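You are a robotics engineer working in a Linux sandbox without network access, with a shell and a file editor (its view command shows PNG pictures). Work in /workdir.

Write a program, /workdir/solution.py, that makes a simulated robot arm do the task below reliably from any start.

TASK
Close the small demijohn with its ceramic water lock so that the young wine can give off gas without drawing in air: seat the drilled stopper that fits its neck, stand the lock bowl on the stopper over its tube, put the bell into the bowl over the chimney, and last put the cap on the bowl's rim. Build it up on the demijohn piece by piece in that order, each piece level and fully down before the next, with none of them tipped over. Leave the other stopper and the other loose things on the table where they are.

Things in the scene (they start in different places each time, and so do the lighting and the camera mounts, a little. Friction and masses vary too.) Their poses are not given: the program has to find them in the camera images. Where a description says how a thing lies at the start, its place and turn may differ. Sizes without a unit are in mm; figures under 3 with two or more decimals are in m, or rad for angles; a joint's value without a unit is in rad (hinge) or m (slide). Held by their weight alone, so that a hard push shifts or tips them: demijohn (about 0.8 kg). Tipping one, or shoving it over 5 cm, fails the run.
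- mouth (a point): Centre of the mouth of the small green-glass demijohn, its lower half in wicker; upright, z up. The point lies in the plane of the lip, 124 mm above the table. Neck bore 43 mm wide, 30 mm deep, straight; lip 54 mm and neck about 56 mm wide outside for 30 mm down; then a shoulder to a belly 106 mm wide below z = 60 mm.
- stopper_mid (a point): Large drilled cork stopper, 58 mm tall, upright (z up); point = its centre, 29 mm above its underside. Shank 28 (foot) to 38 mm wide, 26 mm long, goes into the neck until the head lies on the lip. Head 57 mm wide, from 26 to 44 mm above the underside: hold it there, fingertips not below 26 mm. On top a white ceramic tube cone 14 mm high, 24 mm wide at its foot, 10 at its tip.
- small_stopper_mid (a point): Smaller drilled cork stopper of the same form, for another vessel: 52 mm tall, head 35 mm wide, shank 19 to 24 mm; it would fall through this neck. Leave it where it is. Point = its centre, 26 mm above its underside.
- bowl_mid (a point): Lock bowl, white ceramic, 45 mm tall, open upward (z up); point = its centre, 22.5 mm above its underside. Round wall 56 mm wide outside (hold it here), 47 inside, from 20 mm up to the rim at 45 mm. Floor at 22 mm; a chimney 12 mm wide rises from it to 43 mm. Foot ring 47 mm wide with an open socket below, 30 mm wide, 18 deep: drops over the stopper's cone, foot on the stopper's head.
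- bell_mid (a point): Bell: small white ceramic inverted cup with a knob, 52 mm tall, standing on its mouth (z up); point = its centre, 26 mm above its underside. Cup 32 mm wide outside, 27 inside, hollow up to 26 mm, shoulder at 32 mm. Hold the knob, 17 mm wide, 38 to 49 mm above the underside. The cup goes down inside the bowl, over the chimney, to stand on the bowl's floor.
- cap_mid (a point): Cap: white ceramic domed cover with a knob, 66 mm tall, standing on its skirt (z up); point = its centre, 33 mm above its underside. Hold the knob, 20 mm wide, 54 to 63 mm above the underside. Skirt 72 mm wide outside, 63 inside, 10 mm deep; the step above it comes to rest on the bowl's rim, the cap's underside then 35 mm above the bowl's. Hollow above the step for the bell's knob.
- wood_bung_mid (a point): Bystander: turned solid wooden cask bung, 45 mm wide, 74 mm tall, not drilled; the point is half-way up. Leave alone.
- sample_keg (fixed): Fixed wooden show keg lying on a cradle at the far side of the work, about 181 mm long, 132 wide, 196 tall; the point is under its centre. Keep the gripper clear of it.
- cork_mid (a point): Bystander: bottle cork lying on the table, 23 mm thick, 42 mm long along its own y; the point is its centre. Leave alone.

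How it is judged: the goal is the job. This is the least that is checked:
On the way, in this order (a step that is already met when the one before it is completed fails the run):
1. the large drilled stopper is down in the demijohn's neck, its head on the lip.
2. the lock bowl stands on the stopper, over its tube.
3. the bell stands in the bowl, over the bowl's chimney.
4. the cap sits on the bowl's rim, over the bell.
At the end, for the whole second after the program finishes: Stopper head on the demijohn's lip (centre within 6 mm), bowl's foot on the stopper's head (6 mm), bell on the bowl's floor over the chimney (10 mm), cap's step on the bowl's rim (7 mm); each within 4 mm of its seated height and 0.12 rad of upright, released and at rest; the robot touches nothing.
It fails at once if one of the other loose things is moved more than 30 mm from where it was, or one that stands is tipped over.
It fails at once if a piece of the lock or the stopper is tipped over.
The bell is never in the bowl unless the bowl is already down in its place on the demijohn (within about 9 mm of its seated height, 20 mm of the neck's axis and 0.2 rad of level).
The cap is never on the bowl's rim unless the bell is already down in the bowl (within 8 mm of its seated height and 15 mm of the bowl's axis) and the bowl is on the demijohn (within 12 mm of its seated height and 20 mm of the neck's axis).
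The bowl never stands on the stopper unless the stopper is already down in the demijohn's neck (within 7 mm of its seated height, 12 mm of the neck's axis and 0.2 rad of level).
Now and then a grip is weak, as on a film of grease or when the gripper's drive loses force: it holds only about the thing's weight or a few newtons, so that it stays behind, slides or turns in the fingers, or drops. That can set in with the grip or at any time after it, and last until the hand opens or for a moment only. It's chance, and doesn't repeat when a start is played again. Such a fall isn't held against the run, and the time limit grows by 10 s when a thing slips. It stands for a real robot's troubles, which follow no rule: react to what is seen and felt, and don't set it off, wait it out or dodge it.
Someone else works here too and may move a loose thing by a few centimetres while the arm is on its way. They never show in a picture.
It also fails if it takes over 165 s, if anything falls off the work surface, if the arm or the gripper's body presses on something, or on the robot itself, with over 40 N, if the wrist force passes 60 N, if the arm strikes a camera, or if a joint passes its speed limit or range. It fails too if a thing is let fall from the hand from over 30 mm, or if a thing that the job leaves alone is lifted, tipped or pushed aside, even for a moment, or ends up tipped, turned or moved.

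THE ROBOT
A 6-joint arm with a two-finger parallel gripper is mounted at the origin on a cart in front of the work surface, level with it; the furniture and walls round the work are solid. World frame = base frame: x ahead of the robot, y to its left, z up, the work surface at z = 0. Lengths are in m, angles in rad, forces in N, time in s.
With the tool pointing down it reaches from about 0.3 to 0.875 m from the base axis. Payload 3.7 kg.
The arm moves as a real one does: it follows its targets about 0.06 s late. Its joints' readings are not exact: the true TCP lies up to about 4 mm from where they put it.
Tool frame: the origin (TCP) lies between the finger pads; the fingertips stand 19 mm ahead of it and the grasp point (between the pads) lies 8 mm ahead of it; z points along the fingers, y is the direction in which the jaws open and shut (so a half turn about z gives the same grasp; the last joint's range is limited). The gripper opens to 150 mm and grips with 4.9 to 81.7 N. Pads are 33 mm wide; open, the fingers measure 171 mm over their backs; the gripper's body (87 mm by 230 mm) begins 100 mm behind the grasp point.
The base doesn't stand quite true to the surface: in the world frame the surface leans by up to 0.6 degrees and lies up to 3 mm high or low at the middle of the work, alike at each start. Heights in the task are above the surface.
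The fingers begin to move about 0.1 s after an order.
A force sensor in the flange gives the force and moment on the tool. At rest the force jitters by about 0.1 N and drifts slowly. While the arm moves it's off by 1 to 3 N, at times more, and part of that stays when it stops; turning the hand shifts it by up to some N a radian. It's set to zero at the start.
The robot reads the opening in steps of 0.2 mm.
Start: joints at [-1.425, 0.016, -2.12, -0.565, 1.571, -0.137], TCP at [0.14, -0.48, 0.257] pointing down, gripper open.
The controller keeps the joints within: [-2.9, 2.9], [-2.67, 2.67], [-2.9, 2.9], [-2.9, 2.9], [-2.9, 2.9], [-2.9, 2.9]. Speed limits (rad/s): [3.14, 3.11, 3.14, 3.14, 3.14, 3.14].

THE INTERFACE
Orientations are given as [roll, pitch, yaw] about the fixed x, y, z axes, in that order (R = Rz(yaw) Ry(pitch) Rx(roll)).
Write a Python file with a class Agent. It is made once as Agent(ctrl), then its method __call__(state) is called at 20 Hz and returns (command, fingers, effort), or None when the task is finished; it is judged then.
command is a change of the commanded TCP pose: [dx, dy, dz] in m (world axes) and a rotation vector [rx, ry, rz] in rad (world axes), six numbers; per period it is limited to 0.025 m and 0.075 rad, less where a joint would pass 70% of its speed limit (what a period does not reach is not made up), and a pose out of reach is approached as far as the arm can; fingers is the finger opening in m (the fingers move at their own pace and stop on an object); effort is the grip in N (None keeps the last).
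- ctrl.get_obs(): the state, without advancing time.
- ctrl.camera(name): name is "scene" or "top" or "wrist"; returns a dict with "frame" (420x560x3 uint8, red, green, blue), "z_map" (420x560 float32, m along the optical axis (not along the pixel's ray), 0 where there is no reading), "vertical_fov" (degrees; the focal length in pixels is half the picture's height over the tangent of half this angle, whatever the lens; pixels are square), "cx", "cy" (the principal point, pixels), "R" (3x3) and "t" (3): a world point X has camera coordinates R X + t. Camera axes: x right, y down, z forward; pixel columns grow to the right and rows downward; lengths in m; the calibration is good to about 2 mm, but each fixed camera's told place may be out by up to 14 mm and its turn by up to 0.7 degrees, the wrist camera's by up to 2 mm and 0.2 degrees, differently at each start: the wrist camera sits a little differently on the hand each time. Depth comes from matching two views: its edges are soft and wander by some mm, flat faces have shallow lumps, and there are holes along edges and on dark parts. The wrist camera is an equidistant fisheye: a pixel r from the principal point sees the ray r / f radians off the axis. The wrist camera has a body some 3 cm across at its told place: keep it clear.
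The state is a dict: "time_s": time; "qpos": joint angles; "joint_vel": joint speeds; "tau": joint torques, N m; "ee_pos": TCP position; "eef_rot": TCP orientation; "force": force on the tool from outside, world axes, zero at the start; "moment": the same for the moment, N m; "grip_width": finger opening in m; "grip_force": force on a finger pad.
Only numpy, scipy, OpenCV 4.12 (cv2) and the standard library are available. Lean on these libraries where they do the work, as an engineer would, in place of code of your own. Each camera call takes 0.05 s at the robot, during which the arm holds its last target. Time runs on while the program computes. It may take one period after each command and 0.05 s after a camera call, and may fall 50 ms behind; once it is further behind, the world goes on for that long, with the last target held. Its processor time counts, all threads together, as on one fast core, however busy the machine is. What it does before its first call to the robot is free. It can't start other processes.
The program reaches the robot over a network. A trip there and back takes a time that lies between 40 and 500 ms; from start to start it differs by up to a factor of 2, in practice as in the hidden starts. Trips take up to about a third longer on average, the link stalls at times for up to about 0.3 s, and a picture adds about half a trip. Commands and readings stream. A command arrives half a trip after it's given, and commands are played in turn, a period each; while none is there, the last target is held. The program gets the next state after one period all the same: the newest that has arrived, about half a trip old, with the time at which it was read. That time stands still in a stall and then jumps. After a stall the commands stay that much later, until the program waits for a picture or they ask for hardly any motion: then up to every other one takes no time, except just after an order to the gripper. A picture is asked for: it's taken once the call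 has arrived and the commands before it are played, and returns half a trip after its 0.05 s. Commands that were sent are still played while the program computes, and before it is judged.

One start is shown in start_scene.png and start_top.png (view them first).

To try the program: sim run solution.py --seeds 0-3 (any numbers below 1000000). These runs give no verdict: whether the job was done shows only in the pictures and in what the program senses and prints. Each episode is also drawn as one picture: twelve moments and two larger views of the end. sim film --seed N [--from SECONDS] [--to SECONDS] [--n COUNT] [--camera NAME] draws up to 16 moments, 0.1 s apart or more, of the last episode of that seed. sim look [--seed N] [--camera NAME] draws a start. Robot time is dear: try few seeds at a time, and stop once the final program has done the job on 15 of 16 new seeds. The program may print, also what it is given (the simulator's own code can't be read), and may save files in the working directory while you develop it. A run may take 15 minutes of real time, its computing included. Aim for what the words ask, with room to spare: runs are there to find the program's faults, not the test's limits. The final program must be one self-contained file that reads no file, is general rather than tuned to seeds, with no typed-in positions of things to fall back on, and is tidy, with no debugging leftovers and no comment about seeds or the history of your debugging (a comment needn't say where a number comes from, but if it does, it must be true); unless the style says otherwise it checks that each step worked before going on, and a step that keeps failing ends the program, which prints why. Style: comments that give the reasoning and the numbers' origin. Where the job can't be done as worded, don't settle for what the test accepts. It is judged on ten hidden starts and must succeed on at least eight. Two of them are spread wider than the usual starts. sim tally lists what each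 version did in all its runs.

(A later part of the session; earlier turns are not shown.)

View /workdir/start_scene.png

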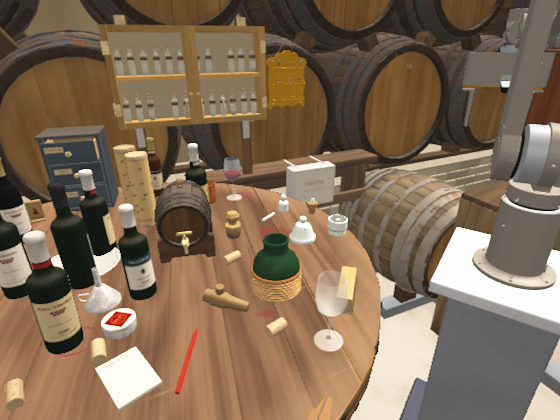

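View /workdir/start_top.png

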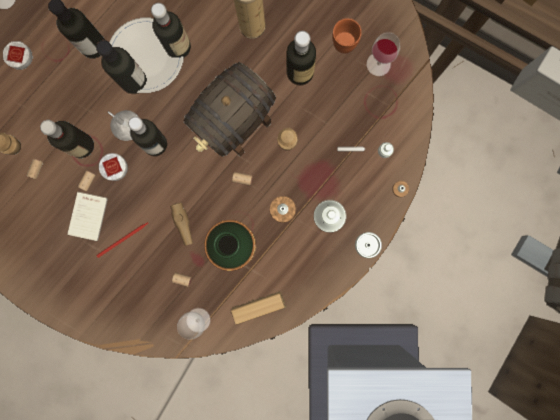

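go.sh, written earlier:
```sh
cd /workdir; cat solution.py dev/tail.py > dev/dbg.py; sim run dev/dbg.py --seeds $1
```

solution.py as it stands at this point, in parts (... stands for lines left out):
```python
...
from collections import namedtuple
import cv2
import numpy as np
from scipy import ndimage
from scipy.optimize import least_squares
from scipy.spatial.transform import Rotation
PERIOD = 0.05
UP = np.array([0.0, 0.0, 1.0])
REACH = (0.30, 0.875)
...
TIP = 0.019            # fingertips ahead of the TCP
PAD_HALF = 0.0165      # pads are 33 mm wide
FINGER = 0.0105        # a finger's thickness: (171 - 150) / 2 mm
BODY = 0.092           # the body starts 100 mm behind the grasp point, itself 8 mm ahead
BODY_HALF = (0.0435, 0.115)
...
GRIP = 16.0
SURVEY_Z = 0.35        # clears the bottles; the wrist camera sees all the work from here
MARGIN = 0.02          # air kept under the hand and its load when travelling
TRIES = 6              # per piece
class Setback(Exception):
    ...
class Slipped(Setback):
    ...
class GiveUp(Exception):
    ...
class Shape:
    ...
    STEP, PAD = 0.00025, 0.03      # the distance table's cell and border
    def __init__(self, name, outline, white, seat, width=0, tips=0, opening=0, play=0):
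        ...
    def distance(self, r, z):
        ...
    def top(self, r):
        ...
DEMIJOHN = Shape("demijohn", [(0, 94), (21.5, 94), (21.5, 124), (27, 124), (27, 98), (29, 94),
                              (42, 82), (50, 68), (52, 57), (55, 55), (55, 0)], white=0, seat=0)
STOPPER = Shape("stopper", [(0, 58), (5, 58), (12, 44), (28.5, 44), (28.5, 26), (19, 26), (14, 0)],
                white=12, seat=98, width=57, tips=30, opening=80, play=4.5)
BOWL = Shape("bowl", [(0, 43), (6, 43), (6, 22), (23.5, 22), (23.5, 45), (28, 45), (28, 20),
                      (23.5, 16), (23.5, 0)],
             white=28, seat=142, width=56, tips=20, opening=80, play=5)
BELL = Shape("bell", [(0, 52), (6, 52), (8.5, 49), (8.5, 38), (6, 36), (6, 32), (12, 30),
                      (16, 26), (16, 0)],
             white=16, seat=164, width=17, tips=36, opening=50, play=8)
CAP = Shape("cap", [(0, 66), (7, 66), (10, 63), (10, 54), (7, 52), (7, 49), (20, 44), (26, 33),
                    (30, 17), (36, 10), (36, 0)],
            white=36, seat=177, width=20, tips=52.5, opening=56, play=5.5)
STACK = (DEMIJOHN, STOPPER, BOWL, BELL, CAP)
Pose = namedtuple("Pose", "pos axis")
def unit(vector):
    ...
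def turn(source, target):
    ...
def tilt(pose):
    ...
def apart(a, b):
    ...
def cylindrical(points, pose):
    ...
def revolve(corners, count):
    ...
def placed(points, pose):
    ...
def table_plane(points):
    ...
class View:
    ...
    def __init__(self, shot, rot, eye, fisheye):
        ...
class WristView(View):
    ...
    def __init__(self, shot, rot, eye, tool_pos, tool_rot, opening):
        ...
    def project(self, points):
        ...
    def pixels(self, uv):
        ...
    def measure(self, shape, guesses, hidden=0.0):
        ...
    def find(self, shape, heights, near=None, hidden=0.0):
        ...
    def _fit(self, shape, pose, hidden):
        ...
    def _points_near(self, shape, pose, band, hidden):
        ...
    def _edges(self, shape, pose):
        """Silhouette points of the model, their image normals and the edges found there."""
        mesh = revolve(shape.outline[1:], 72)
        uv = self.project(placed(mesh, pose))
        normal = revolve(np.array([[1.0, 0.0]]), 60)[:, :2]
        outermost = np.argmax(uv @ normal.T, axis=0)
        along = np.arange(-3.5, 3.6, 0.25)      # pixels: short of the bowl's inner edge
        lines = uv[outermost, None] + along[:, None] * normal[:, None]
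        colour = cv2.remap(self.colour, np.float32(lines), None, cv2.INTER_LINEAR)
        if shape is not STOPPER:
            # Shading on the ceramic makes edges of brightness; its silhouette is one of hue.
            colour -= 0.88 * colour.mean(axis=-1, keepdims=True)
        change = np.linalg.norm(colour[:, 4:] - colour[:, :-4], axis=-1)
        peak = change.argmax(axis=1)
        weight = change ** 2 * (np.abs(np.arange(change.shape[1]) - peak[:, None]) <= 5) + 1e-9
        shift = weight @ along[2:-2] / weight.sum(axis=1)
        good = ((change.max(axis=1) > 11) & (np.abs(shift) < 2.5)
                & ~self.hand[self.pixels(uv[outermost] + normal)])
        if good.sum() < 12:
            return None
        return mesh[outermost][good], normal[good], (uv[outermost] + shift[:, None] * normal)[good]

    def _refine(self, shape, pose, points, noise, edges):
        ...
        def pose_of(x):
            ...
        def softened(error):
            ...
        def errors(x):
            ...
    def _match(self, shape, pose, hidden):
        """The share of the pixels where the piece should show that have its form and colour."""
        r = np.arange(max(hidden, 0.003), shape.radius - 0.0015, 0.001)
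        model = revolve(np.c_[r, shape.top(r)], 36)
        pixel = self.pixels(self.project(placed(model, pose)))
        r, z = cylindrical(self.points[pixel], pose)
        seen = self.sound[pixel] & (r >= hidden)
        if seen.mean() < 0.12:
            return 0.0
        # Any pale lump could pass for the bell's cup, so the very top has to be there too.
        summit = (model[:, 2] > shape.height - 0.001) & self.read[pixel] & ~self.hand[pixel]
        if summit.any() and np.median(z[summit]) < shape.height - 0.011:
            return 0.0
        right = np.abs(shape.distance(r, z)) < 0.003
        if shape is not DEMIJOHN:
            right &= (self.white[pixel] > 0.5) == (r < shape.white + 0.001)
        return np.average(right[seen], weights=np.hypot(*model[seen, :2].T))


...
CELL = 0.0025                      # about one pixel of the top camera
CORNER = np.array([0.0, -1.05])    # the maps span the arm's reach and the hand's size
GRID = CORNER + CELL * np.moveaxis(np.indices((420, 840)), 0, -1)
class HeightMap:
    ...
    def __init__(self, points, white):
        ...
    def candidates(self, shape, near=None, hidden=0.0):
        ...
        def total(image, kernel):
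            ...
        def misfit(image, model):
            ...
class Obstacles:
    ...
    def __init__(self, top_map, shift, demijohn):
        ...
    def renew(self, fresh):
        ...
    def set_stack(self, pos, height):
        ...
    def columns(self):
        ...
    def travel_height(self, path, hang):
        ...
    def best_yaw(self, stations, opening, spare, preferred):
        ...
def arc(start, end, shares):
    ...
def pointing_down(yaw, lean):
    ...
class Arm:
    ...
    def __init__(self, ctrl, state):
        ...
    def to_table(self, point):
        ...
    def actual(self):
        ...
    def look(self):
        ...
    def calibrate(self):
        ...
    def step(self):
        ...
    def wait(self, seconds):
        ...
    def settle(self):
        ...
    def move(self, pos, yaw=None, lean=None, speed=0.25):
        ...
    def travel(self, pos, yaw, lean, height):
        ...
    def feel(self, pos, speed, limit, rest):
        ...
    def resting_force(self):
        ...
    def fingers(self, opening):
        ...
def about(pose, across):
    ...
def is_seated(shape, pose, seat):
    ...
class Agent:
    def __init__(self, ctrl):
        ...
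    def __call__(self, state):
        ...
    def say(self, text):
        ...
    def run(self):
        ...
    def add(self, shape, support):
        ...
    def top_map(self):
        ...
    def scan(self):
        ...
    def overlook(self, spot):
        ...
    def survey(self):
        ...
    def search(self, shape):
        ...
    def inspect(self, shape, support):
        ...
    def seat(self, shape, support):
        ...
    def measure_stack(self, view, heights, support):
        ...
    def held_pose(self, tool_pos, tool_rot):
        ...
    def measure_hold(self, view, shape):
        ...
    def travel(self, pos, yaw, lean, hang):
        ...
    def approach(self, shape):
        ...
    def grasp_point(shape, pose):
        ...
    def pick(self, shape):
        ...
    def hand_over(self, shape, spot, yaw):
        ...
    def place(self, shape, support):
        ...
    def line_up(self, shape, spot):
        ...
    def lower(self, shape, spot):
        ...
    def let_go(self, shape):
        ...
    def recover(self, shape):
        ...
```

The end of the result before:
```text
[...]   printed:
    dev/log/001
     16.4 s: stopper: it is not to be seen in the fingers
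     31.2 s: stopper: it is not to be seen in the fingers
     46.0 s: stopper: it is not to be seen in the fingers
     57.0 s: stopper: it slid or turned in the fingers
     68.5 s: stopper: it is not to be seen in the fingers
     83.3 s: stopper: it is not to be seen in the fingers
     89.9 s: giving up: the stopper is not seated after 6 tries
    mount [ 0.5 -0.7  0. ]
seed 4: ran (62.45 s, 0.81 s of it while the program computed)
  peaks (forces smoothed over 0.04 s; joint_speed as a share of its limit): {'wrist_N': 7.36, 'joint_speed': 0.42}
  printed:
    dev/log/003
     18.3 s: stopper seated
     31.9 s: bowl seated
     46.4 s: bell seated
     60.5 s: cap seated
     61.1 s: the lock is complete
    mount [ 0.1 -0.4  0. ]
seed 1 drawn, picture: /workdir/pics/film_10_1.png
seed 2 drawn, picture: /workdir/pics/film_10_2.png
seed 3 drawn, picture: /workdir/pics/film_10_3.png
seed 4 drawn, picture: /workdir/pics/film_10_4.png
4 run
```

```bash
cd /workdir; cat dev/log/001.txt; grep -h -E "inspect|True|stack| $" dev/log/00[234].txt
cat > dev/show.py <<'E'
import sys,pickle,cv2,numpy as np
sys.path.insert(0,'/workdir');from solution import *
ims=[]
for k in sys.argv[1:]:
    a=pickle.load(open(f'/workdir/dev/log/{k}.pkl','rb'));v=WristView(*a);sl=np.s_[70:330,150:410]
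    f=a[0]['frame'][...,::-1].copy();h=cv2.applyColorMap(np.uint8(np.clip((v.points[...,2]-v.tool_pos[2]+.12)/.14,0,1)*255),cv2.COLORMAP_TURBO);h[~v.sound]=0
    w=np.uint8(np.dstack([v.white]*3)*255);w[v.hand,2]=128
    ims.append(np.vstack([cv2.resize(x[sl],(400,400)) for x in (f,h,w)]))
cv2.imwrite('/workdir/dev/m.png',np.hstack(ims))
E
python3 dev/show.py 001_4 001_5 001_6 001_7 001_10
```

View /workdir/dev/m.png

```text
  4.6  #1 find demijohn [619.7 282.2   0. ] ax[ 0. -0.] m0.99 tool[184.7 -40.6 345.2] w80.1 gf0.0
  4.6  #1 find stopper [603.9  47.6   0.5] ax[-0.4  1.7] m0.94 tool[ 85.4 172.5 347.3] w80.1 gf0.0
  4.6  #1 find bowl [339.1 346.8   0.2] ax[ 1.9 -0.7] m0.95 tool[ -53.9 -201.9  344. ] w80.1 gf0.0
  4.6  #1 find bell [682.6 180.7   0. ] ax[ 1.1 -1. ] m0.96 tool[206.8  76.7 346.4] w80.1 gf0.0
  4.6  #1 find cap [455.8 366.   -0.8] ax[5.9 0.1] m0.99 tool[  61.9 -177.8  344.9] w80.1 gf0.0
  7.2  #2 approach stopper [591.5  69.8   0.7] ax[1.1 0.1] m0.95 tool[ -4.2 -25.  127.8] w80.1 gf0.0
  8.7  #3 approach stopper [591.3  69.    0.5] ax[1.3 0.8] m0.94 tool[ -1.5  -0.3 127.5] w80.1 gf0.0
  9.8  #4 approach stopper [591.7  69.2   0.6] ax[0.8 0.7] m0.90 tool[-0.5 -0.9 88.4] w80.1 gf0.0
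 11.2  feel v0.04 False left0.0 df0.1
 12.4  #5 measure_hold stopper [591.7  69.6   8.2] ax[-0.1  0.7] m0.89 tool[-0.3 -0.2 49.7] w56.2 gf16.0
 14.9  #6 measure_hold stopper [588.5 215.8 143.6] ax[-0.1  0.6] m0.96 tool[-0.2 -0.2 49.6] w56.2 gf16.0
 14.9  #6 measure_stack demijohn [619.2 281.3  -0.2] ax[-0.  0.] m1.00 tool[ 71.8  -0.7 193.6] w56.2 gf16.0
 16.4  #7 measure_hold stopper 
>>> stopper: it is not to be seen in the fingers
 20.0  feel v0.035 False left0.0 df0.0
 20.9  feel v0.007 True left2.9 df6.5
 23.5  #8 approach stopper [591.2  69.    0.6] ax[0.4 1.5] m0.94 tool[ -0.2   0.3 125.8] w80.1 gf0.0
 24.8  #9 approach stopper [591.3  69.3   0.6] ax[0.8 1. ] m0.88 tool[-0.7 -0.3 87.1] w80.1 gf0.0
 26.2  feel v0.04 False left0.0 df0.2
 27.5  #10 measure_hold stopper [591.3  69.8   8.7] ax[-0.3  0.5] m0.89 tool[ 0.  -0.1 48.4] w56.4 gf16.0
 29.9  #11 measure_hold stopper [587.4 215.1 142.7] ax[0.4 0.2] m0.96 tool[-0.  -0.4 48.4] w56.4 gf16.0
 29.9  #11 measure_stack demijohn [619.3 281.3  -0.1] ax[0. 0.] m0.99 tool[ 73.3  -0.1 191.3] w56.4 gf16.0
 31.2  #12 measure_hold stopper 
>>> stopper: it is not to be seen in the fingers
 34.9  feel v0.035 False left0.0 df0.5
 35.8  feel v0.007 True left2.8 df8.1
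 38.2  #13 approach stopper [590.9  68.9   0.5] ax[1.3 1.1] m0.93 tool[ -0.5   0.  125.8] w80.1 gf0.0
 39.5  #14 approach stopper [591.2  69.    0.5] ax[0.9 0.9] m0.89 tool[-0.9 -0.2 87.1] w80.1 gf0.0
 40.9  feel v0.04 False left0.0 df-0.2
 42.3  #15 measure_hold stopper [591.1  69.6   8.6] ax[0.1 0.8] m0.90 tool[ 0.2 -0.2 48.3] w56.4 gf16.0
 44.7  #16 measure_hold stopper [587.6 214.8 142.7] ax[0.3 0.6] m0.97 tool[ 0.3 -0.3 48.2] w56.4 gf16.0
 44.7  #16 measure_stack demijohn [619.3 281.5  -0.3] ax[ 0. -0.] m1.00 tool[ 73.9  -0.3 191.3] w56.4 gf16.0
 46.0  #17 measure_hold stopper 
>>> stopper: it is not to be seen in the fingers
 49.7  feel v0.035 False left0.0 df0.4
 50.5  feel v0.007 True left3.0 df9.3
 52.9  #18 approach stopper [590.8  68.    0.6] ax[1.1 2.4] m0.94 tool[ -1.3   0.5 125.6] w80.1 gf0.0
 54.3  #19 approach stopper [591.1  68.8   0.5] ax[0.7 0.7] m0.89 tool[-0.9 -0.3 87.1] w80.1 gf0.0
 55.6  feel v0.04 False left0.0 df-0.4
 57.0  #20 measure_hold stopper [590.7  69.3   3.6] ax[0.4 0.8] m0.90 tool[-0.3 -0.4 53.4] w56.0 gf16.0
>>> stopper: it slid or turned in the fingers
 57.7  feel v0.007 True left3.0 df8.8
 60.3  #21 approach stopper [590.   68.8   0.6] ax[1.1 1.3] m0.94 tool[ -0.3   0.1 125.2] w80.1 gf0.0
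 61.8  #22 approach stopper [590.3  68.9   0.5] ax[0.7 1.2] m0.89 tool[-0.7 -0.2 86.9] w80.1 gf0.0
 63.1  feel v0.04 False left0.0 df1.1
 64.5  #23 measure_hold stopper [590.2  69.5   8.7] ax[-0.2  0.6] m0.90 tool[ 0.1 -0.1 48.1] w56.4 gf16.0
 67.0  #24 measure_hold stopper [587.5 214.9 142.6] ax[0.1 1. ] m0.97 tool[-0.1 -0.2 48.1] w56.4 gf16.0
 67.0  #24 measure_stack demijohn [619.3 281.3  -0.2] ax[-0.  0.] m1.00 tool[ 73.3  -0.1 191. ] w56.4 gf16.0
 68.5  #25 measure_hold stopper 
>>> stopper: it is not to be seen in the fingers
 72.3  feel v0.035 False left0.0 df0.4
 73.2  feel v0.007 True left2.9 df2.4
 75.6  #26 approach stopper [589.4  68.2   0.6] ax[0.9 1.4] m0.94 tool[ -1.3  -0.2 125.8] w80.1 gf0.0
 76.9  #27 approach stopper [589.5  68.6   0.6] ax[1.2 1.1] m0.89 tool[-1.  -0.3 87.1] w80.1 gf0.0
 78.3  feel v0.04 False left0.0 df0.8
 79.7  #28 measure_hold stopper [589.4  69.2   8.5] ax[-0.1  0.6] m0.90 tool[-0.1 -0.1 48.4] w56.4 gf16.0
 82.1  #29 measure_hold stopper [587.5 214.7 142.6] ax[0.2 0.8] m0.96 tool[-0.2 -0.2 48.4] w56.4 gf16.0
 82.1  #29 measure_stack demijohn [619.3 281.3  -0.3] ax[-0. -0.] m1.00 tool[ 73.4  -0.2 191.3] w56.4 gf16.0
 83.3  #30 measure_hold stopper 
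>>> stopper: it is not to be seen in the fingers
 87.4  feel v0.035 False left0.0 df-0.1
 88.2  feel v0.007 True left2.9 df6.1
>>> giving up: the stopper is not seated after 6 tries
 15.1  #6 measure_stack demijohn [499.4 122.2   0.3] ax[0. 0.] m1.00 tool[ 73.1  -0.3 193. ] w56.4 gf16.0
 18.3  feel v0.007 True left3.4 df7.2
 20.2  #9 inspect stopper [499.1 122.3  98.8] ax[ 1.7 -0.4] m0.96 tool[ 0.4 -0.4 96.4] w80.1 gf0.0
 31.4  #13 measure_stack demijohn [500.4 123.4   0.5] ax[0. 0.] m1.00 tool[ 74.1   0.1 215.3] w55.3 gf16.0
 31.4  #13 measure_stack stopper [500.1 122.7  98.8] ax[ 0.2 -0.2] m0.97 tool[ 73.5   0.2 117.1] w55.3 gf16.0
 34.4  feel v0.007 True left2.6 df6.9
 36.1  #16 inspect bowl [499.9 122.2 142.4] ax[0.4 1. ] m1.00 tool[ 0.4  1.  83. ] w80.1 gf0.0
 45.4  #20 measure_stack demijohn [500.6 123.5   0.2] ax[0. 0.] m1.00 tool[ 71.8   0.5 262.5] w16.3 gf16.0
 45.4  #20 measure_stack bowl [500.1 123.1 142.6] ax[-0.2 -0.4] m0.99 tool[ 72.1  -0.1 120. ] w16.3 gf16.0
 48.5  feel v0.007 True left2.8 df4.2
 50.1  #23 inspect bell [500.3 122.7 164.4] ax[-2.1  3. ] m1.00 tool[-1.3  1.1 90.3] w49.9 gf0.0
 59.2  #27 measure_stack demijohn [500.7 123.1  -0.2] ax[0. 0.] m1.00 tool[ 71.8   0.4 308. ] w18.9 gf16.0
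 59.2  #27 measure_stack bowl [501.3 124.  141.5] ax[-1.8 -3.1] m1.00 tool[ 73.1   0.7 166.3] w18.9 gf16.0
 62.7  feel v0.007 True left3.7 df3.0
 64.5  #30 inspect cap [500.5 122.8 177.5] ax[-0.1 -1.2] m1.00 tool[  0.5   1.1 104.5] w56.0 gf0.0
 13.3  #5 measure_stack demijohn [641.6 247.9  -0.2] ax[-0. -0.] m1.00 tool[ 72.9   0.3 192.8] w56.4 gf16.0
 16.6  feel v0.007 True left3.1 df4.3
 18.3  #8 inspect stopper [641.2 248.1  98.1] ax[1.5 0.1] m0.92 tool[ 1.1 -0.3 95.9] w80.1 gf0.0
 27.4  #12 measure_stack demijohn [642.2 247.8  -0.2] ax[-0. -0.] m1.00 tool[ 73.9   1.8 214.2] w55.1 gf16.0
 27.4  #12 measure_stack stopper [641.8 247.9  98.1] ax[0.1 0.5] m0.97 tool[ 73.8   1.3 115.8] w55.1 gf16.0
 30.3  feel v0.007 True left2.7 df3.0
 31.9  #15 inspect bowl [641.5 247.8 141.8] ax[0.6 1. ] m1.00 tool[ 0.4  0.7 83. ] w80.1 gf0.0
 41.0  #19 measure_stack demijohn [642.  247.7  -0.7] ax[ 0. -0.] m0.96 tool[ 71.8  -0.4 262.4] w16.3 gf16.0
 41.0  #19 measure_stack bowl [641.4 247.8 141.9] ax[0.4 0.3] m0.99 tool[ 71.9  -0.7 119.8] w16.3 gf16.0
 44.6  feel v0.007 True left3.1 df2.5
 46.4  #23 inspect bell [640.8 248.5 163.8] ax[2.4 1.2] m1.00 tool[ 0.1  0.6 89.5] w49.9 gf0.0
 55.2  #27 measure_stack demijohn [641.9 248.   -0.3] ax[-0.  0.] m1.00 tool[ 73.2  -0.6 306.5] w18.9 gf16.0
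 55.2  #27 measure_stack bowl [641.4 248.1 141.1] ax[ 0.1 -0.3] m1.00 tool[ 73.2  -0.9 165.1] w18.9 gf16.0
 58.9  feel v0.007 True left3.5 df2.3
 60.5  #30 inspect cap [641.4 248.2 177. ] ax[-1.3 -1.4] m1.00 tool[  1.2   0.5 104.3] w56.0 gf0.0
 13.7  #5 measure_stack demijohn [373.1 221.7  -0.3] ax[-0. -0.] m1.00 tool[ 74.3   0.8 193. ] w56.4 gf16.0
 17.2  feel v0.007 True left3.2 df9.7
 19.1  #8 inspect stopper [372.8 221.8  97.9] ax[1.3 0.3] m0.96 tool[ 0.8 -0.6 96.3] w80.1 gf0.0
 29.0  #12 measure_stack demijohn [374.1 221.9  -0.7] ax[-0.  0.] m1.00 tool[ 72.7  -0.7 215.9] w55.6 gf16.0
 29.0  #12 measure_stack stopper [373.2 221.9  97.8] ax[ 0.5 -0.3] m0.96 tool[ 72.2  -0.2 117.3] w55.6 gf16.0
 32.1  feel v0.007 True left2.6 df7.3
 33.8  #15 inspect bowl [372.8 221.8 141.6] ax[ 1.1 -0.2] m1.00 tool[-0.2 -0.9 82.8] w80.1 gf0.0
 43.9  #19 measure_stack demijohn [374.7 222.7  -0.9] ax[-0.  0.] m1.00 tool[ 72.7  -1.9 260.5] w16.3 gf16.0
 43.9  #19 measure_stack bowl [372.6 222.  141.6] ax[ 0.2 -0.2] m0.99 tool[ 71.7   0.1 118. ] w16.3 gf16.0
 47.3  feel v0.007 True left2.9 df3.8
 49.0  #22 inspect bell [372.4 222.2 163.6] ax[ 2.4 -2.4] m1.00 tool[ 0.3 -1.2 89.2] w49.9 gf0.0
 57.7  #26 measure_stack demijohn [374.7 222.2  -0.6] ax[-0.  0.] m0.99 tool[ 73.   -1.  305.7] w18.9 gf16.0
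 57.7  #26 measure_stack bowl [372.8 221.3 140.9] ax[-0.3  1.5] m1.00 tool[ 73.4   1.5 164.1] w18.9 gf16.0
 61.3  feel v0.007 True left3.5 df3.8
 63.1  #29 inspect cap [372.9 222.2 176.8] ax[-0.8  1.2] m1.00 tool[  0.8  -1.4 103.9] w56.0 gf0.0
```

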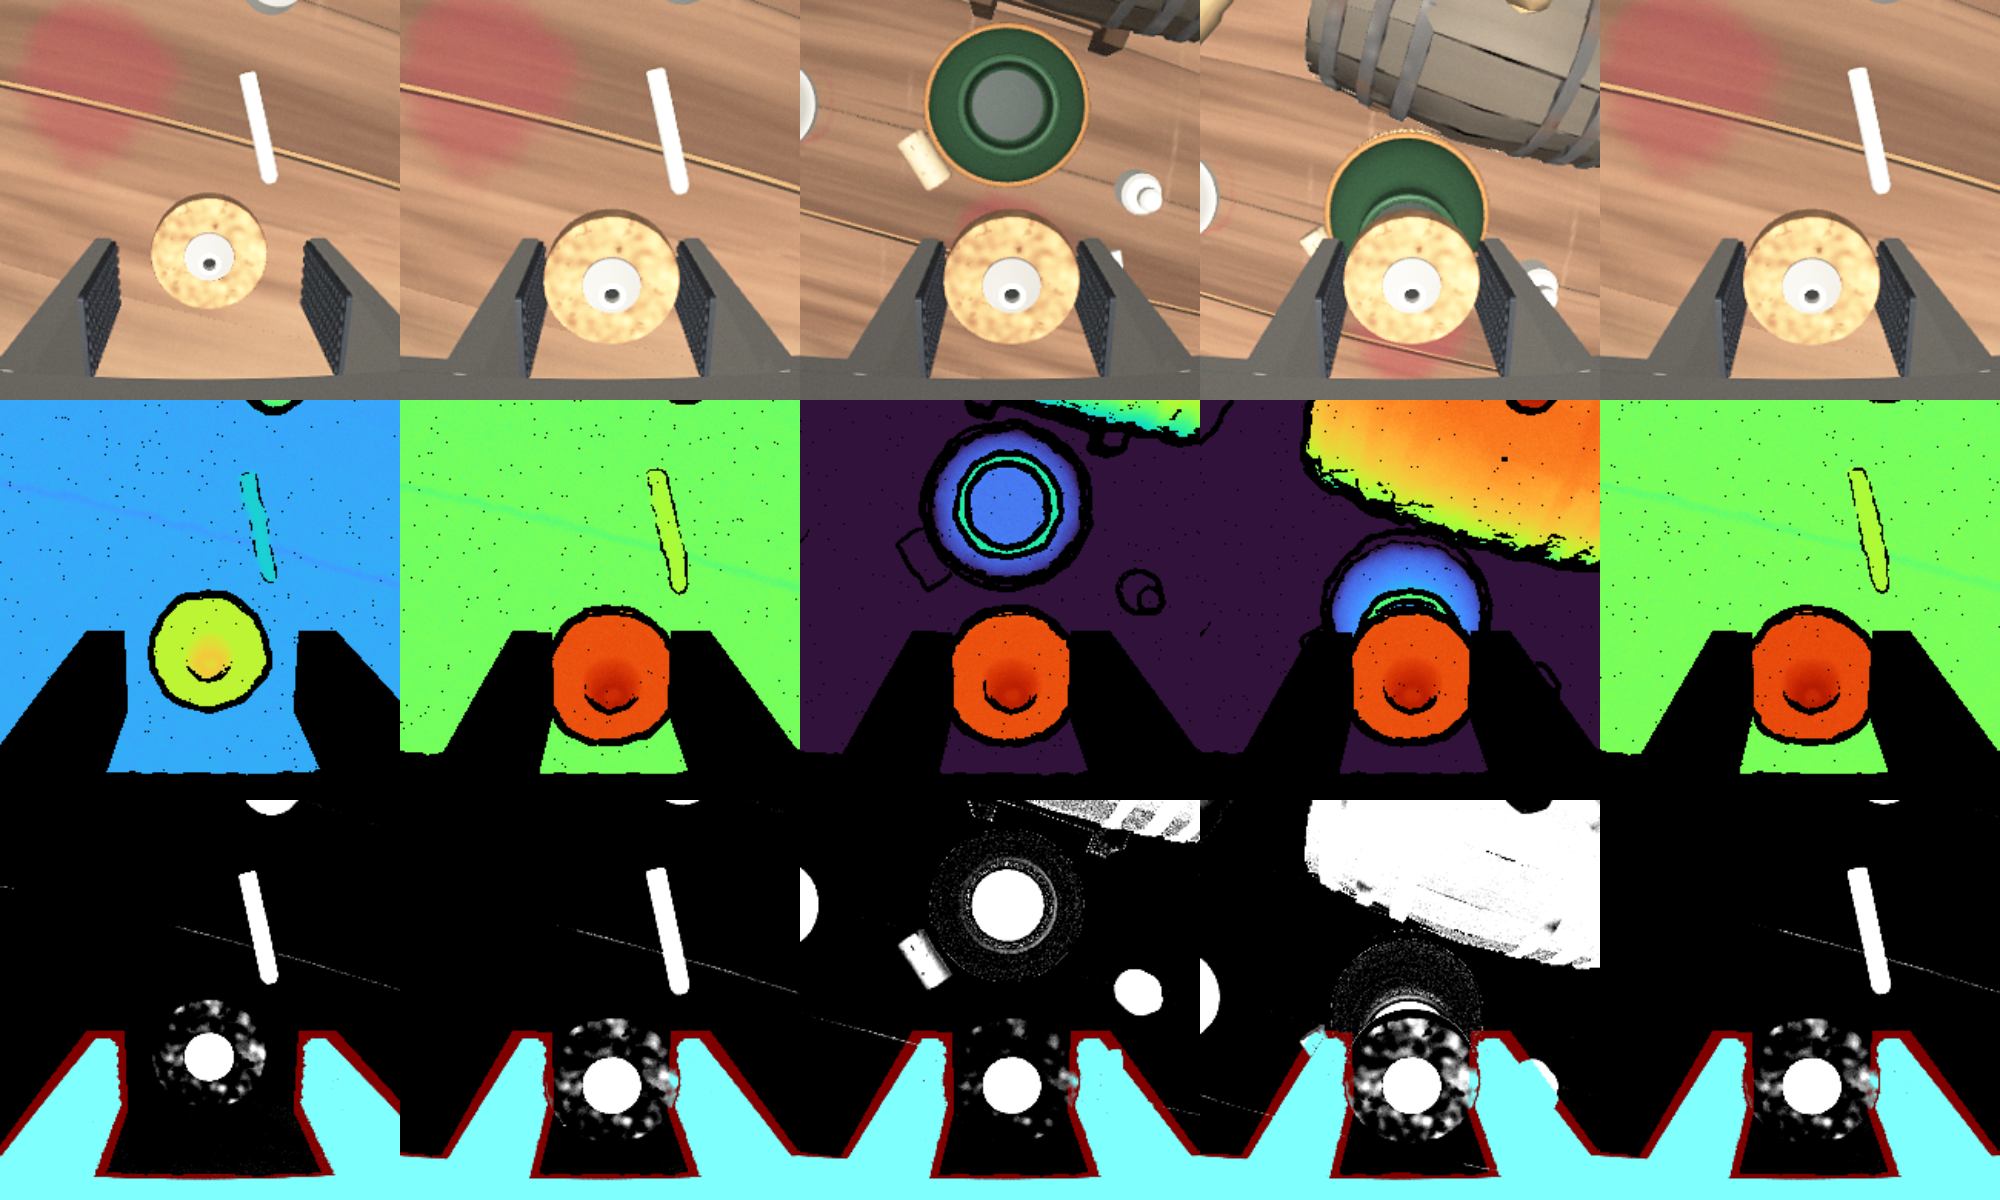

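```bash
cd /workdir; cat > dev/ed.py <<'E'
s=open('/workdir/solution.py').read()
def rep(a,b):
    global s
    assert a in s,a
    s=s.replace(a,b); open('/workdir/solution.py','w').write(s)
E
PYTHONPATH=dev python3 - <<'E'
from ed import rep
rep("""        right = np.abs(shape.distance(r, z)) < 0.003
        if shape is not DEMIJOHN:
            right &= (self.white[pixel] > 0.5) == (r < shape.white + 0.001)
""","""        # The ceramic must be white.  Nothing is asked of cork, which bright light bleaches.
        ceramic = seen & (r < shape.white)
        if ceramic.any() and np.average(self.white[pixel][ceramic], weights=r[ceramic] + 1e-6) < 0.65:
            return 0.0
        right = np.abs(shape.distance(r, z)) < 0.003
""")
rep("that have its form and colour.","that lie on its surface.")
E
sh dev/go.sh 3; sh dev/go.sh 5-9
```

```text
seed 3: ran (67.03 s, 0.73 s of it while the program computed)
  peaks (forces smoothed over 0.04 s; joint_speed as a share of its limit): {'wrist_N': 6.95, 'joint_speed': 0.49}; upsets: ['stopper was moved 25 mm at 6.0 s']
  printed:
    dev/log/005
     20.2 s: stopper seated
     35.2 s: bowl seated
     50.4 s: bell seated
     65.0 s: cap seated
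     65.6 s: the lock is complete
    mount [ 0.6 -0.6  0. ]
seed 3 drawn, picture: /workdir/pics/film_11_3.png
1 run
seed 5: ran (66.38 s, 0.72 s of it while the program computed)
  peaks (forces smoothed over 0.04 s; joint_speed as a share of its limit): {'wrist_N': 10.84, 'joint_speed': 0.45}
  printed:
    dev/log/009
     19.2 s: stopper seated
     34.8 s: bowl seated
     49.9 s: bell seated
     64.4 s: cap seated
     65.0 s: the lock is complete
    mount [-0.5 -1.1  0. ]
seed 6: ran (91.02 s, 0.82 s of it while the program computed)
  peaks (forces smoothed over 0.04 s; joint_speed as a share of its limit): {'wrist_N': 7.33, 'joint_speed': 0.44}
  printed:
    dev/log/008
     20.6 s: stopper seated
     33.5 s: bowl seated
     75.2 s: bell seated
     89.1 s: cap seated
     89.7 s: the lock is complete
    mount [ 1. -1.  0.]
seed 7: ran (79.99 s, 0.78 s of it while the program computed)
  peaks (forces smoothed over 0.04 s; joint_speed as a share of its limit): {'wrist_N': 6.69, 'joint_speed': 0.43}
  printed:
    dev/log/007
     18.2 s: stopper seated
     34.8 s: bowl seated
     63.8 s: bell seated
     78.0 s: cap seated
     78.6 s: the lock is complete
    mount [ 1.  -0.1  0. ]
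seed 8: ran (66.05 s, 0.68 s of it while the program computed)
  peaks (forces smoothed over 0.04 s; joint_speed as a share of its limit): {'wrist_N': 8.6, 'joint_speed': 0.53}; upsets: ['stopper was moved 16 mm at 6.8 s']
  printed:
    dev/log/006
     21.3 s: stopper seated
     35.1 s: bowl seated
     49.3 s: bell seated
     64.1 s: cap seated
     64.7 s: the lock is complete
    mount [1.3 0.1 0. ]
seed 9: ran (68.52 s, 0.71 s of it while the program computed)
  peaks (forces smoothed over 0.04 s; joint_speed as a share of its limit): {'wrist_N': 7.94, 'joint_speed': 0.38}; upsets: ['stopper was moved 22 mm at 6.4 s']
  printed:
    dev/log/010
     20.1 s: stopper seated
     36.0 s: bowl seated
     50.4 s: bell seated
     66.5 s: cap seated
     67.1 s: the lock is complete
    mount [ 0.8 -1.3  0. ]
seed 5 drawn, picture: /workdir/pics/film_16_5.png
seed 6 drawn, picture: /workdir/pics/film_16_6.png
seed 7 drawn, picture: /workdir/pics/film_16_7.png
seed 8 drawn, picture: /workdir/pics/film_16_8.png
seed 9 drawn, picture: /workdir/pics/film_16_9.png
5 run
```

```bash
cd /workdir; for i in 007 008; do sed -n '/bowl seated/,/bell seated/p' dev/log/$i.txt; done; grep -E " $|m0\.[0-8]" dev/log/00[5-9].txt dev/log/010.txt
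```

```text
>>> bowl seated
 38.1  #16 approach bell [398.1 203.8   1. ] ax[0.6 0.1] m1.00 tool[  0.3   0.5 119.6] w49.9 gf0.0
 39.8  #17 approach bell [398.2 203.9   1.2] ax[-0.6 -0.5] m1.00 tool[-1.3 -0.4 82.2] w49.9 gf0.0
 40.8  feel v0.04 False left0.0 df-0.9
 42.0  #18 measure_hold bell [398.2 204.    8.4] ax[-0.6  0.1] m1.00 tool[ 0.1  0.  55.5] w16.3 gf16.0
 45.4  #19 measure_hold bell [621.5 -51.9 207.9] ax[ 1.2 -0.3] m1.00 tool[-0.1 -0.1 55.5] w16.3 gf16.0
 45.4  #19 measure_stack demijohn [683.6 -12.3   1. ] ax[-0.  0.] m1.00 tool[ 73.5   1.1 262.4] w16.3 gf16.0
 45.4  #19 measure_stack bowl [682.8 -11.7 143.8] ax[0.  0.3] m1.00 tool[ 73.2   0.1 119.5] w16.3 gf16.0
 46.7  #20 measure_hold bell [682.1 -12.  200.9] ax[-0.4  1.6] m1.00 tool[-0.3 -0.  55.4] w16.3 gf16.0
 48.0  feel v0.035 False left0.0 df0.7
 48.7  feel v0.007 True left3.4 df3.0
 49.0  #21 measure_hold bell [682.6 -11.7 166.3] ax[0.9 0.7] m1.00 tool[-0.5 -0.2 55.3] w16.3 gf16.0
 50.5  #22 inspect bell [677.7 -13.2 167.6] ax[22.7  4.8] m0.98 tool[-4.7 -0.5 88.9] w49.9 gf0.0
 52.0  #23 approach bell [682.2 -11.6 166.2] ax[0.9 0.7] m1.00 tool[  5.8   2.  119.9] w49.9 gf0.0
 53.7  #24 approach bell [683.1 -11.4 166. ] ax[-1.  -0.6] m1.00 tool[-0.1  0.1 82.2] w49.9 gf0.0
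 54.8  feel v0.04 False left0.0 df-1.3
 56.4  #25 measure_hold bell [681.9 -11.4 174.1] ax[-0.8  1.3] m1.00 tool[-0.5 -0.  55.1] w16.3 gf16.0
 58.6  #26 measure_hold bell [617.6 -39.4 208.3] ax[-0.7 -0. ] m1.00 tool[ 0.3 -0.2 55.4] w16.3 gf16.0
 58.6  #26 measure_stack demijohn [683.4 -12.2   0.8] ax[-0. -0.] m1.00 tool[ 70.9  -0.9 263.1] w16.3 gf16.0
 58.6  #26 measure_stack bowl [682.9 -11.4 143.9] ax[-0.1 -0.4] m1.00 tool[ 71.1  -1.8 120. ] w16.3 gf16.0
 59.8  #27 measure_hold bell [681.9 -11.8 201.4] ax[1.2 0.6] m1.00 tool[-0.4 -0.  55.3] w16.3 gf16.0
 61.2  feel v0.035 False left0.0 df-1.2
 62.0  feel v0.007 True left3.4 df2.3
 62.3  #28 measure_hold bell [682.8 -11.7 166.3] ax[0.5 0.5] m1.00 tool[-0.3 -0.  55.2] w16.3 gf16.0
 63.8  #29 inspect bell [682.3 -11.7 166.2] ax[ 2.9 -0.4] m1.00 tool[ 0.3  0.1 90.2] w49.9 gf0.0
>>> bell seated
>>> bowl seated
 36.4  #16 approach bell [686.6 108.6   1.3] ax[-0.1 -0.1] m0.99 tool[  0.    0.5 119.8] w49.9 gf0.0
 39.0  #17 approach bell [686.7 108.5   1.5] ax[-0.8  0.4] m1.00 tool[-0.9  0.3 82. ] w49.9 gf0.0
 40.0  feel v0.04 False left0.0 df-0.2
 41.2  #18 measure_hold bell [686.4 108.8   9.4] ax[ 0.1 -0.6] m1.00 tool[-0.  -0.1 55.3] w16.3 gf16.0
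 44.1  #19 measure_hold bell [491.1 224.8 207.1] ax[ 0.2 -0.3] m1.00 tool[ 0.  -0.1 55.4] w16.3 gf16.0
 44.1  #19 measure_stack demijohn [563.  215.2   0.1] ax[0. 0.] m1.00 tool[ 71.9  -0.2 262.7] w16.3 gf16.0
 44.1  #19 measure_stack bowl [562.3 215.  142.7] ax[ 0.1 -0.4] m0.99 tool[ 71.7   0.1 120.1] w16.3 gf16.0
 45.3  #20 measure_hold bell [561.7 214.7 200.3] ax[ 1.2 -0.4] m1.00 tool[-0.4 -0.1 55.2] w16.3 gf16.0
 46.5  feel v0.035 False left0.0 df0.3
 47.2  feel v0.007 True left3.3 df2.3
 47.4  #21 measure_hold bell [561.9 215.  165. ] ax[ 1.9 -0.1] m1.00 tool[-0.6  0.  55.2] w16.3 gf16.0
 49.1  #22 inspect bell [557.4 216.5 166.1] ax[19.7 -9.1] m0.98 tool[-4.2 -1.6 89.1] w49.9 gf0.0
 50.5  #23 approach bell [562.3 215.1 165.6] ax[-6.2 -0.9] m0.95 tool[  5.7   0.3 119. ] w49.9 gf0.0
 52.3  #24 approach bell [561.4 215.2 165. ] ax[ 2.9 -2.6] m1.00 tool[ 0.2 -0.1 82.1] w49.9 gf0.0
 53.5  feel v0.04 False left0.0 df0.8
 54.8  #25 measure_hold bell [561.5 214.9 173.6] ax[ 0.5 -1.8] m1.00 tool[-0.1 -0.4 54.3] w16.3 gf16.0
 57.0  #26 measure_hold bell [491.3 218.4 207.8] ax[ 0.  -0.7] m1.00 tool[ 0.4 -0.3 54.4] w16.3 gf16.0
 57.0  #26 measure_stack demijohn [562.7 214.6   0. ] ax[-0. -0.] m1.00 tool[ 71.3   0.9 262.4] w16.3 gf16.0
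 57.0  #26 measure_stack bowl [562.2 214.8 142.7] ax[ 0.4 -0.2] m0.99 tool[ 71.1   0.7 119.7] w16.3 gf16.0
 58.2  #27 measure_hold bell [561.4 214.8 200.2] ax[ 1.6 -0.6] m1.00 tool[-0.2 -0.3 54.4] w16.3 gf16.0
 59.4  feel v0.035 False left0.0 df-0.3
 60.1  feel v0.007 True left3.3 df2.6
 60.3  #28 measure_hold bell [562. 215. 165.] ax[ 1.4 -0.7] m1.00 tool[-0.2 -0.2 54.4] w16.3 gf16.0
 61.9  #29 inspect bell [556.6 213.7 166.4] ax[20.5  8.6] m0.97 tool[-4.5  0.7 87.9] w49.9 gf0.0
 64.0  #30 approach bell [562.3 215.5 164.7] ax[ 0.4 -0.4] m1.00 tool[  2.2  -6.5 120. ] w49.9 gf0.0
 65.5  #31 approach bell [559.8 221.1 166.7] ax[  7.6 -24.9] m0.96 tool[-6.4 -0.6 79.8] w49.9 gf0.0
 66.7  feel v0.04 False left0.0 df-0.1
 67.9  #32 measure_hold bell [561.6 212.9 173.6] ax[-4.7 -5.3] m1.00 tool[-7.6 -2.7 53.8] w16.5 gf16.0
 70.5  #33 measure_hold bell [516.9 272.2 202.8] ax[7.  2.7] m1.00 tool[-8.7  0.1 58.3] w16.1 gf16.0
 70.5  #33 measure_stack demijohn [562.7 214.8   0.3] ax[0. 0.] m1.00 tool[ 60.8 -16.5 261.5] w16.1 gf16.0
 70.5  #33 measure_stack bowl [562.5 214.9 142.7] ax[-0.5 -0.6] m0.99 tool[ 63.3  -6.7 119.5] w16.1 gf16.0
 71.7  #34 measure_hold bell [561.4 216.4 199.6] ax[ 2.2 -3.7] m1.00 tool[-8.9 -0.3 58.1] w16.1 gf16.0
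 72.9  feel v0.035 False left0.0 df-0.1
 73.6  feel v0.007 True left3.7 df3.0
 73.8  #35 measure_hold bell [561.8 215.4 165.2] ax[ 3.4 -3. ] m1.00 tool[-8.9  0.3 58.1] w16.1 gf16.0
 75.2  #36 inspect bell [561.5 215.8 164.9] ax[ 1.  -2.2] m1.00 tool[-8.9 -1.  93.5] w49.9 gf0.0
>>> bell seated
```

```bash
cd /workdir; PYTHONPATH=dev python3 - <<'E'
from ed import rep
rep("""        if shape is not STOPPER:
            # Shading on the ceramic makes edges of brightness; its silhouette is one of hue.
""","""        good = ~self.hand[self.pixels(uv[outermost] + normal)]
        if shape is not STOPPER:
            # Shading on the ceramic makes edges of brightness, so only edges of hue are
            # trusted.  White on white, as the bell in the bowl, is left to the depth.
            saturation = cv2.cvtColor(colour, cv2.COLOR_RGB2HSV)[..., 1]
            good &= saturation[:, -1] - saturation[:, 0] > 0.15
""")
rep("""        good = ((change.max(axis=1) > 11) & (np.abs(shift) < 2.5)
                & ~self.hand[self.pixels(uv[outermost] + normal)])
""","""        good &= (change.max(axis=1) > 11) & (np.abs(shift) < 2.5)
""")
E
cat > dev/replay.py <<'E'
import sys,pickle,re,glob,collections
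sys.path.insert(0,'/workdir');from solution import *
np.set_printoptions(precision=3,suppress=True)
S={s.name:s for s in STACK};R=collections.defaultdict(list);rng=np.random.default_rng(0)
for f in sorted(glob.glob('/workdir/dev/log/*.txt'))[1:]:
    for l in open(f):
        m=re.match(r'.*#(\d+) (\w+) (\w+) \[(.*?)\] ax\[(.*?)\]',l)
        if not m: continue
        s=S[m[3]];p=np.array(m[4].split(),float)/1e3;ax=np.array(m[5].split(),float)/100
        if m[2]=='measure_stack': continue
        v=WristView(*pickle.load(open(f[:-4]+f'_{m[1]}.pkl','rb')))
        p[:2]+=ax*.025
        q=v.measure(s,[Pose(p+rng.normal(0,.001,3),UP)])
        if q is None: print('miss',f,l[:80]);continue
        R[s.name,m[2]].append(tilt(q))
        if tilt(q)>.06: print(f[-7:],l[:70],q.axis)
for k in sorted(R): print(k,len(R[k]),np.percentile(R[k],[50,90,100]))
E
python3 dev/replay.py;python3 dev/show.py 007_21 007_22 008_29 008_31 006_30
```

View /workdir/dev/m.png

```text
miss /workdir/dev/log/002.txt  48.7  #22 measure_hold bell [500.2 123.3 164.2] ax[1.3 0.3] m1.00 tool[ 0.4 -0.
miss /workdir/dev/log/003.txt  44.8  #22 measure_hold bell [641.  248.5 163.8] ax[1.9 1.9] m1.00 tool[-0.9 -0.
004.txt  47.5  #21 measure_hold bell [372.7 221.8 163.5] ax[ 0.9 -1.1] m1.00 t [-0.394 -0.144  0.908]
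miss /workdir/dev/log/005.txt  48.7  #22 measure_hold bell [618.3 281.6 163.7] ax[0.7 1.4] m1.00 tool[-0.6 -0.
miss /workdir/dev/log/006.txt  47.9  #22 measure_hold bell [473.4 155.7 164.8] ax[0.3 1.1] m1.00 tool[ 0.1  0.
miss /workdir/dev/log/007.txt  49.0  #21 measure_hold bell [682.6 -11.7 166.3] ax[0.9 0.7] m1.00 tool[-0.5 -0.
miss /workdir/dev/log/007.txt  56.4  #25 measure_hold bell [681.9 -11.4 174.1] ax[-0.8  1.3] m1.00 tool[-0.5 -
miss /workdir/dev/log/007.txt  62.3  #28 measure_hold bell [682.8 -11.7 166.3] ax[0.5 0.5] m1.00 tool[-0.3 -0.
miss /workdir/dev/log/008.txt  47.4  #21 measure_hold bell [561.9 215.  165. ] ax[ 1.9 -0.1] m1.00 tool[-0.6  
miss /workdir/dev/log/008.txt  54.8  #25 measure_hold bell [561.5 214.9 173.6] ax[ 0.5 -1.8] m1.00 tool[-0.1 -
miss /workdir/dev/log/008.txt  60.3  #28 measure_hold bell [562. 215. 165.] ax[ 1.4 -0.7] m1.00 tool[-0.2 -0.2
008.txt  67.9  #32 measure_hold bell [561.6 212.9 173.6] ax[-4.7 -5.3] m1.00 t [-0.363 -0.002  0.932]
008.txt  70.5  #33 measure_hold bell [516.9 272.2 202.8] ax[7.  2.7] m1.00 too [0.07  0.027 0.997]
miss /workdir/dev/log/009.txt  48.3  #21 measure_hold bell [440.9 101.6 165.4] ax[0.2 0.8] m1.00 tool[-0.3 -0.
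miss /workdir/dev/log/010.txt  48.7  #22 measure_hold bell [519.4 389.1 163. ] ax[0.1 1.6] m1.00 tool[-0.8 -0.
('bell', 'approach') 24 [0.006 0.019 0.026]
('bell', 'find') 10 [0.017 0.038 0.043]
('bell', 'inspect') 12 [0.018 0.035 0.055]
('bell', 'measure_hold') 37 [0.01  0.047 0.433]
('bowl', 'approach') 18 [0.006 0.017 0.017]
('bowl', 'find') 10 [0.016 0.037 0.055]
('bowl', 'inspect') 9 [0.01  0.016 0.018]
('bowl', 'measure_hold') 36 [0.008 0.013 0.016]
('cap', 'approach') 18 [0.01  0.018 0.019]
('cap', 'find') 10 [0.017 0.055 0.056]
('cap', 'inspect') 9 [0.016 0.021 0.023]
('cap', 'measure_hold') 36 [0.009 0.016 0.034]
('demijohn', 'find') 10 [0.    0.001 0.001]
('stopper', 'approach') 35 [0.014 0.019 0.026]
('stopper', 'find') 10 [0.011 0.019 0.028]
('stopper', 'inspect') 9 [0.013 0.017 0.018]
('stopper', 'measure_hold') 47 [0.006 0.009 0.011]
```

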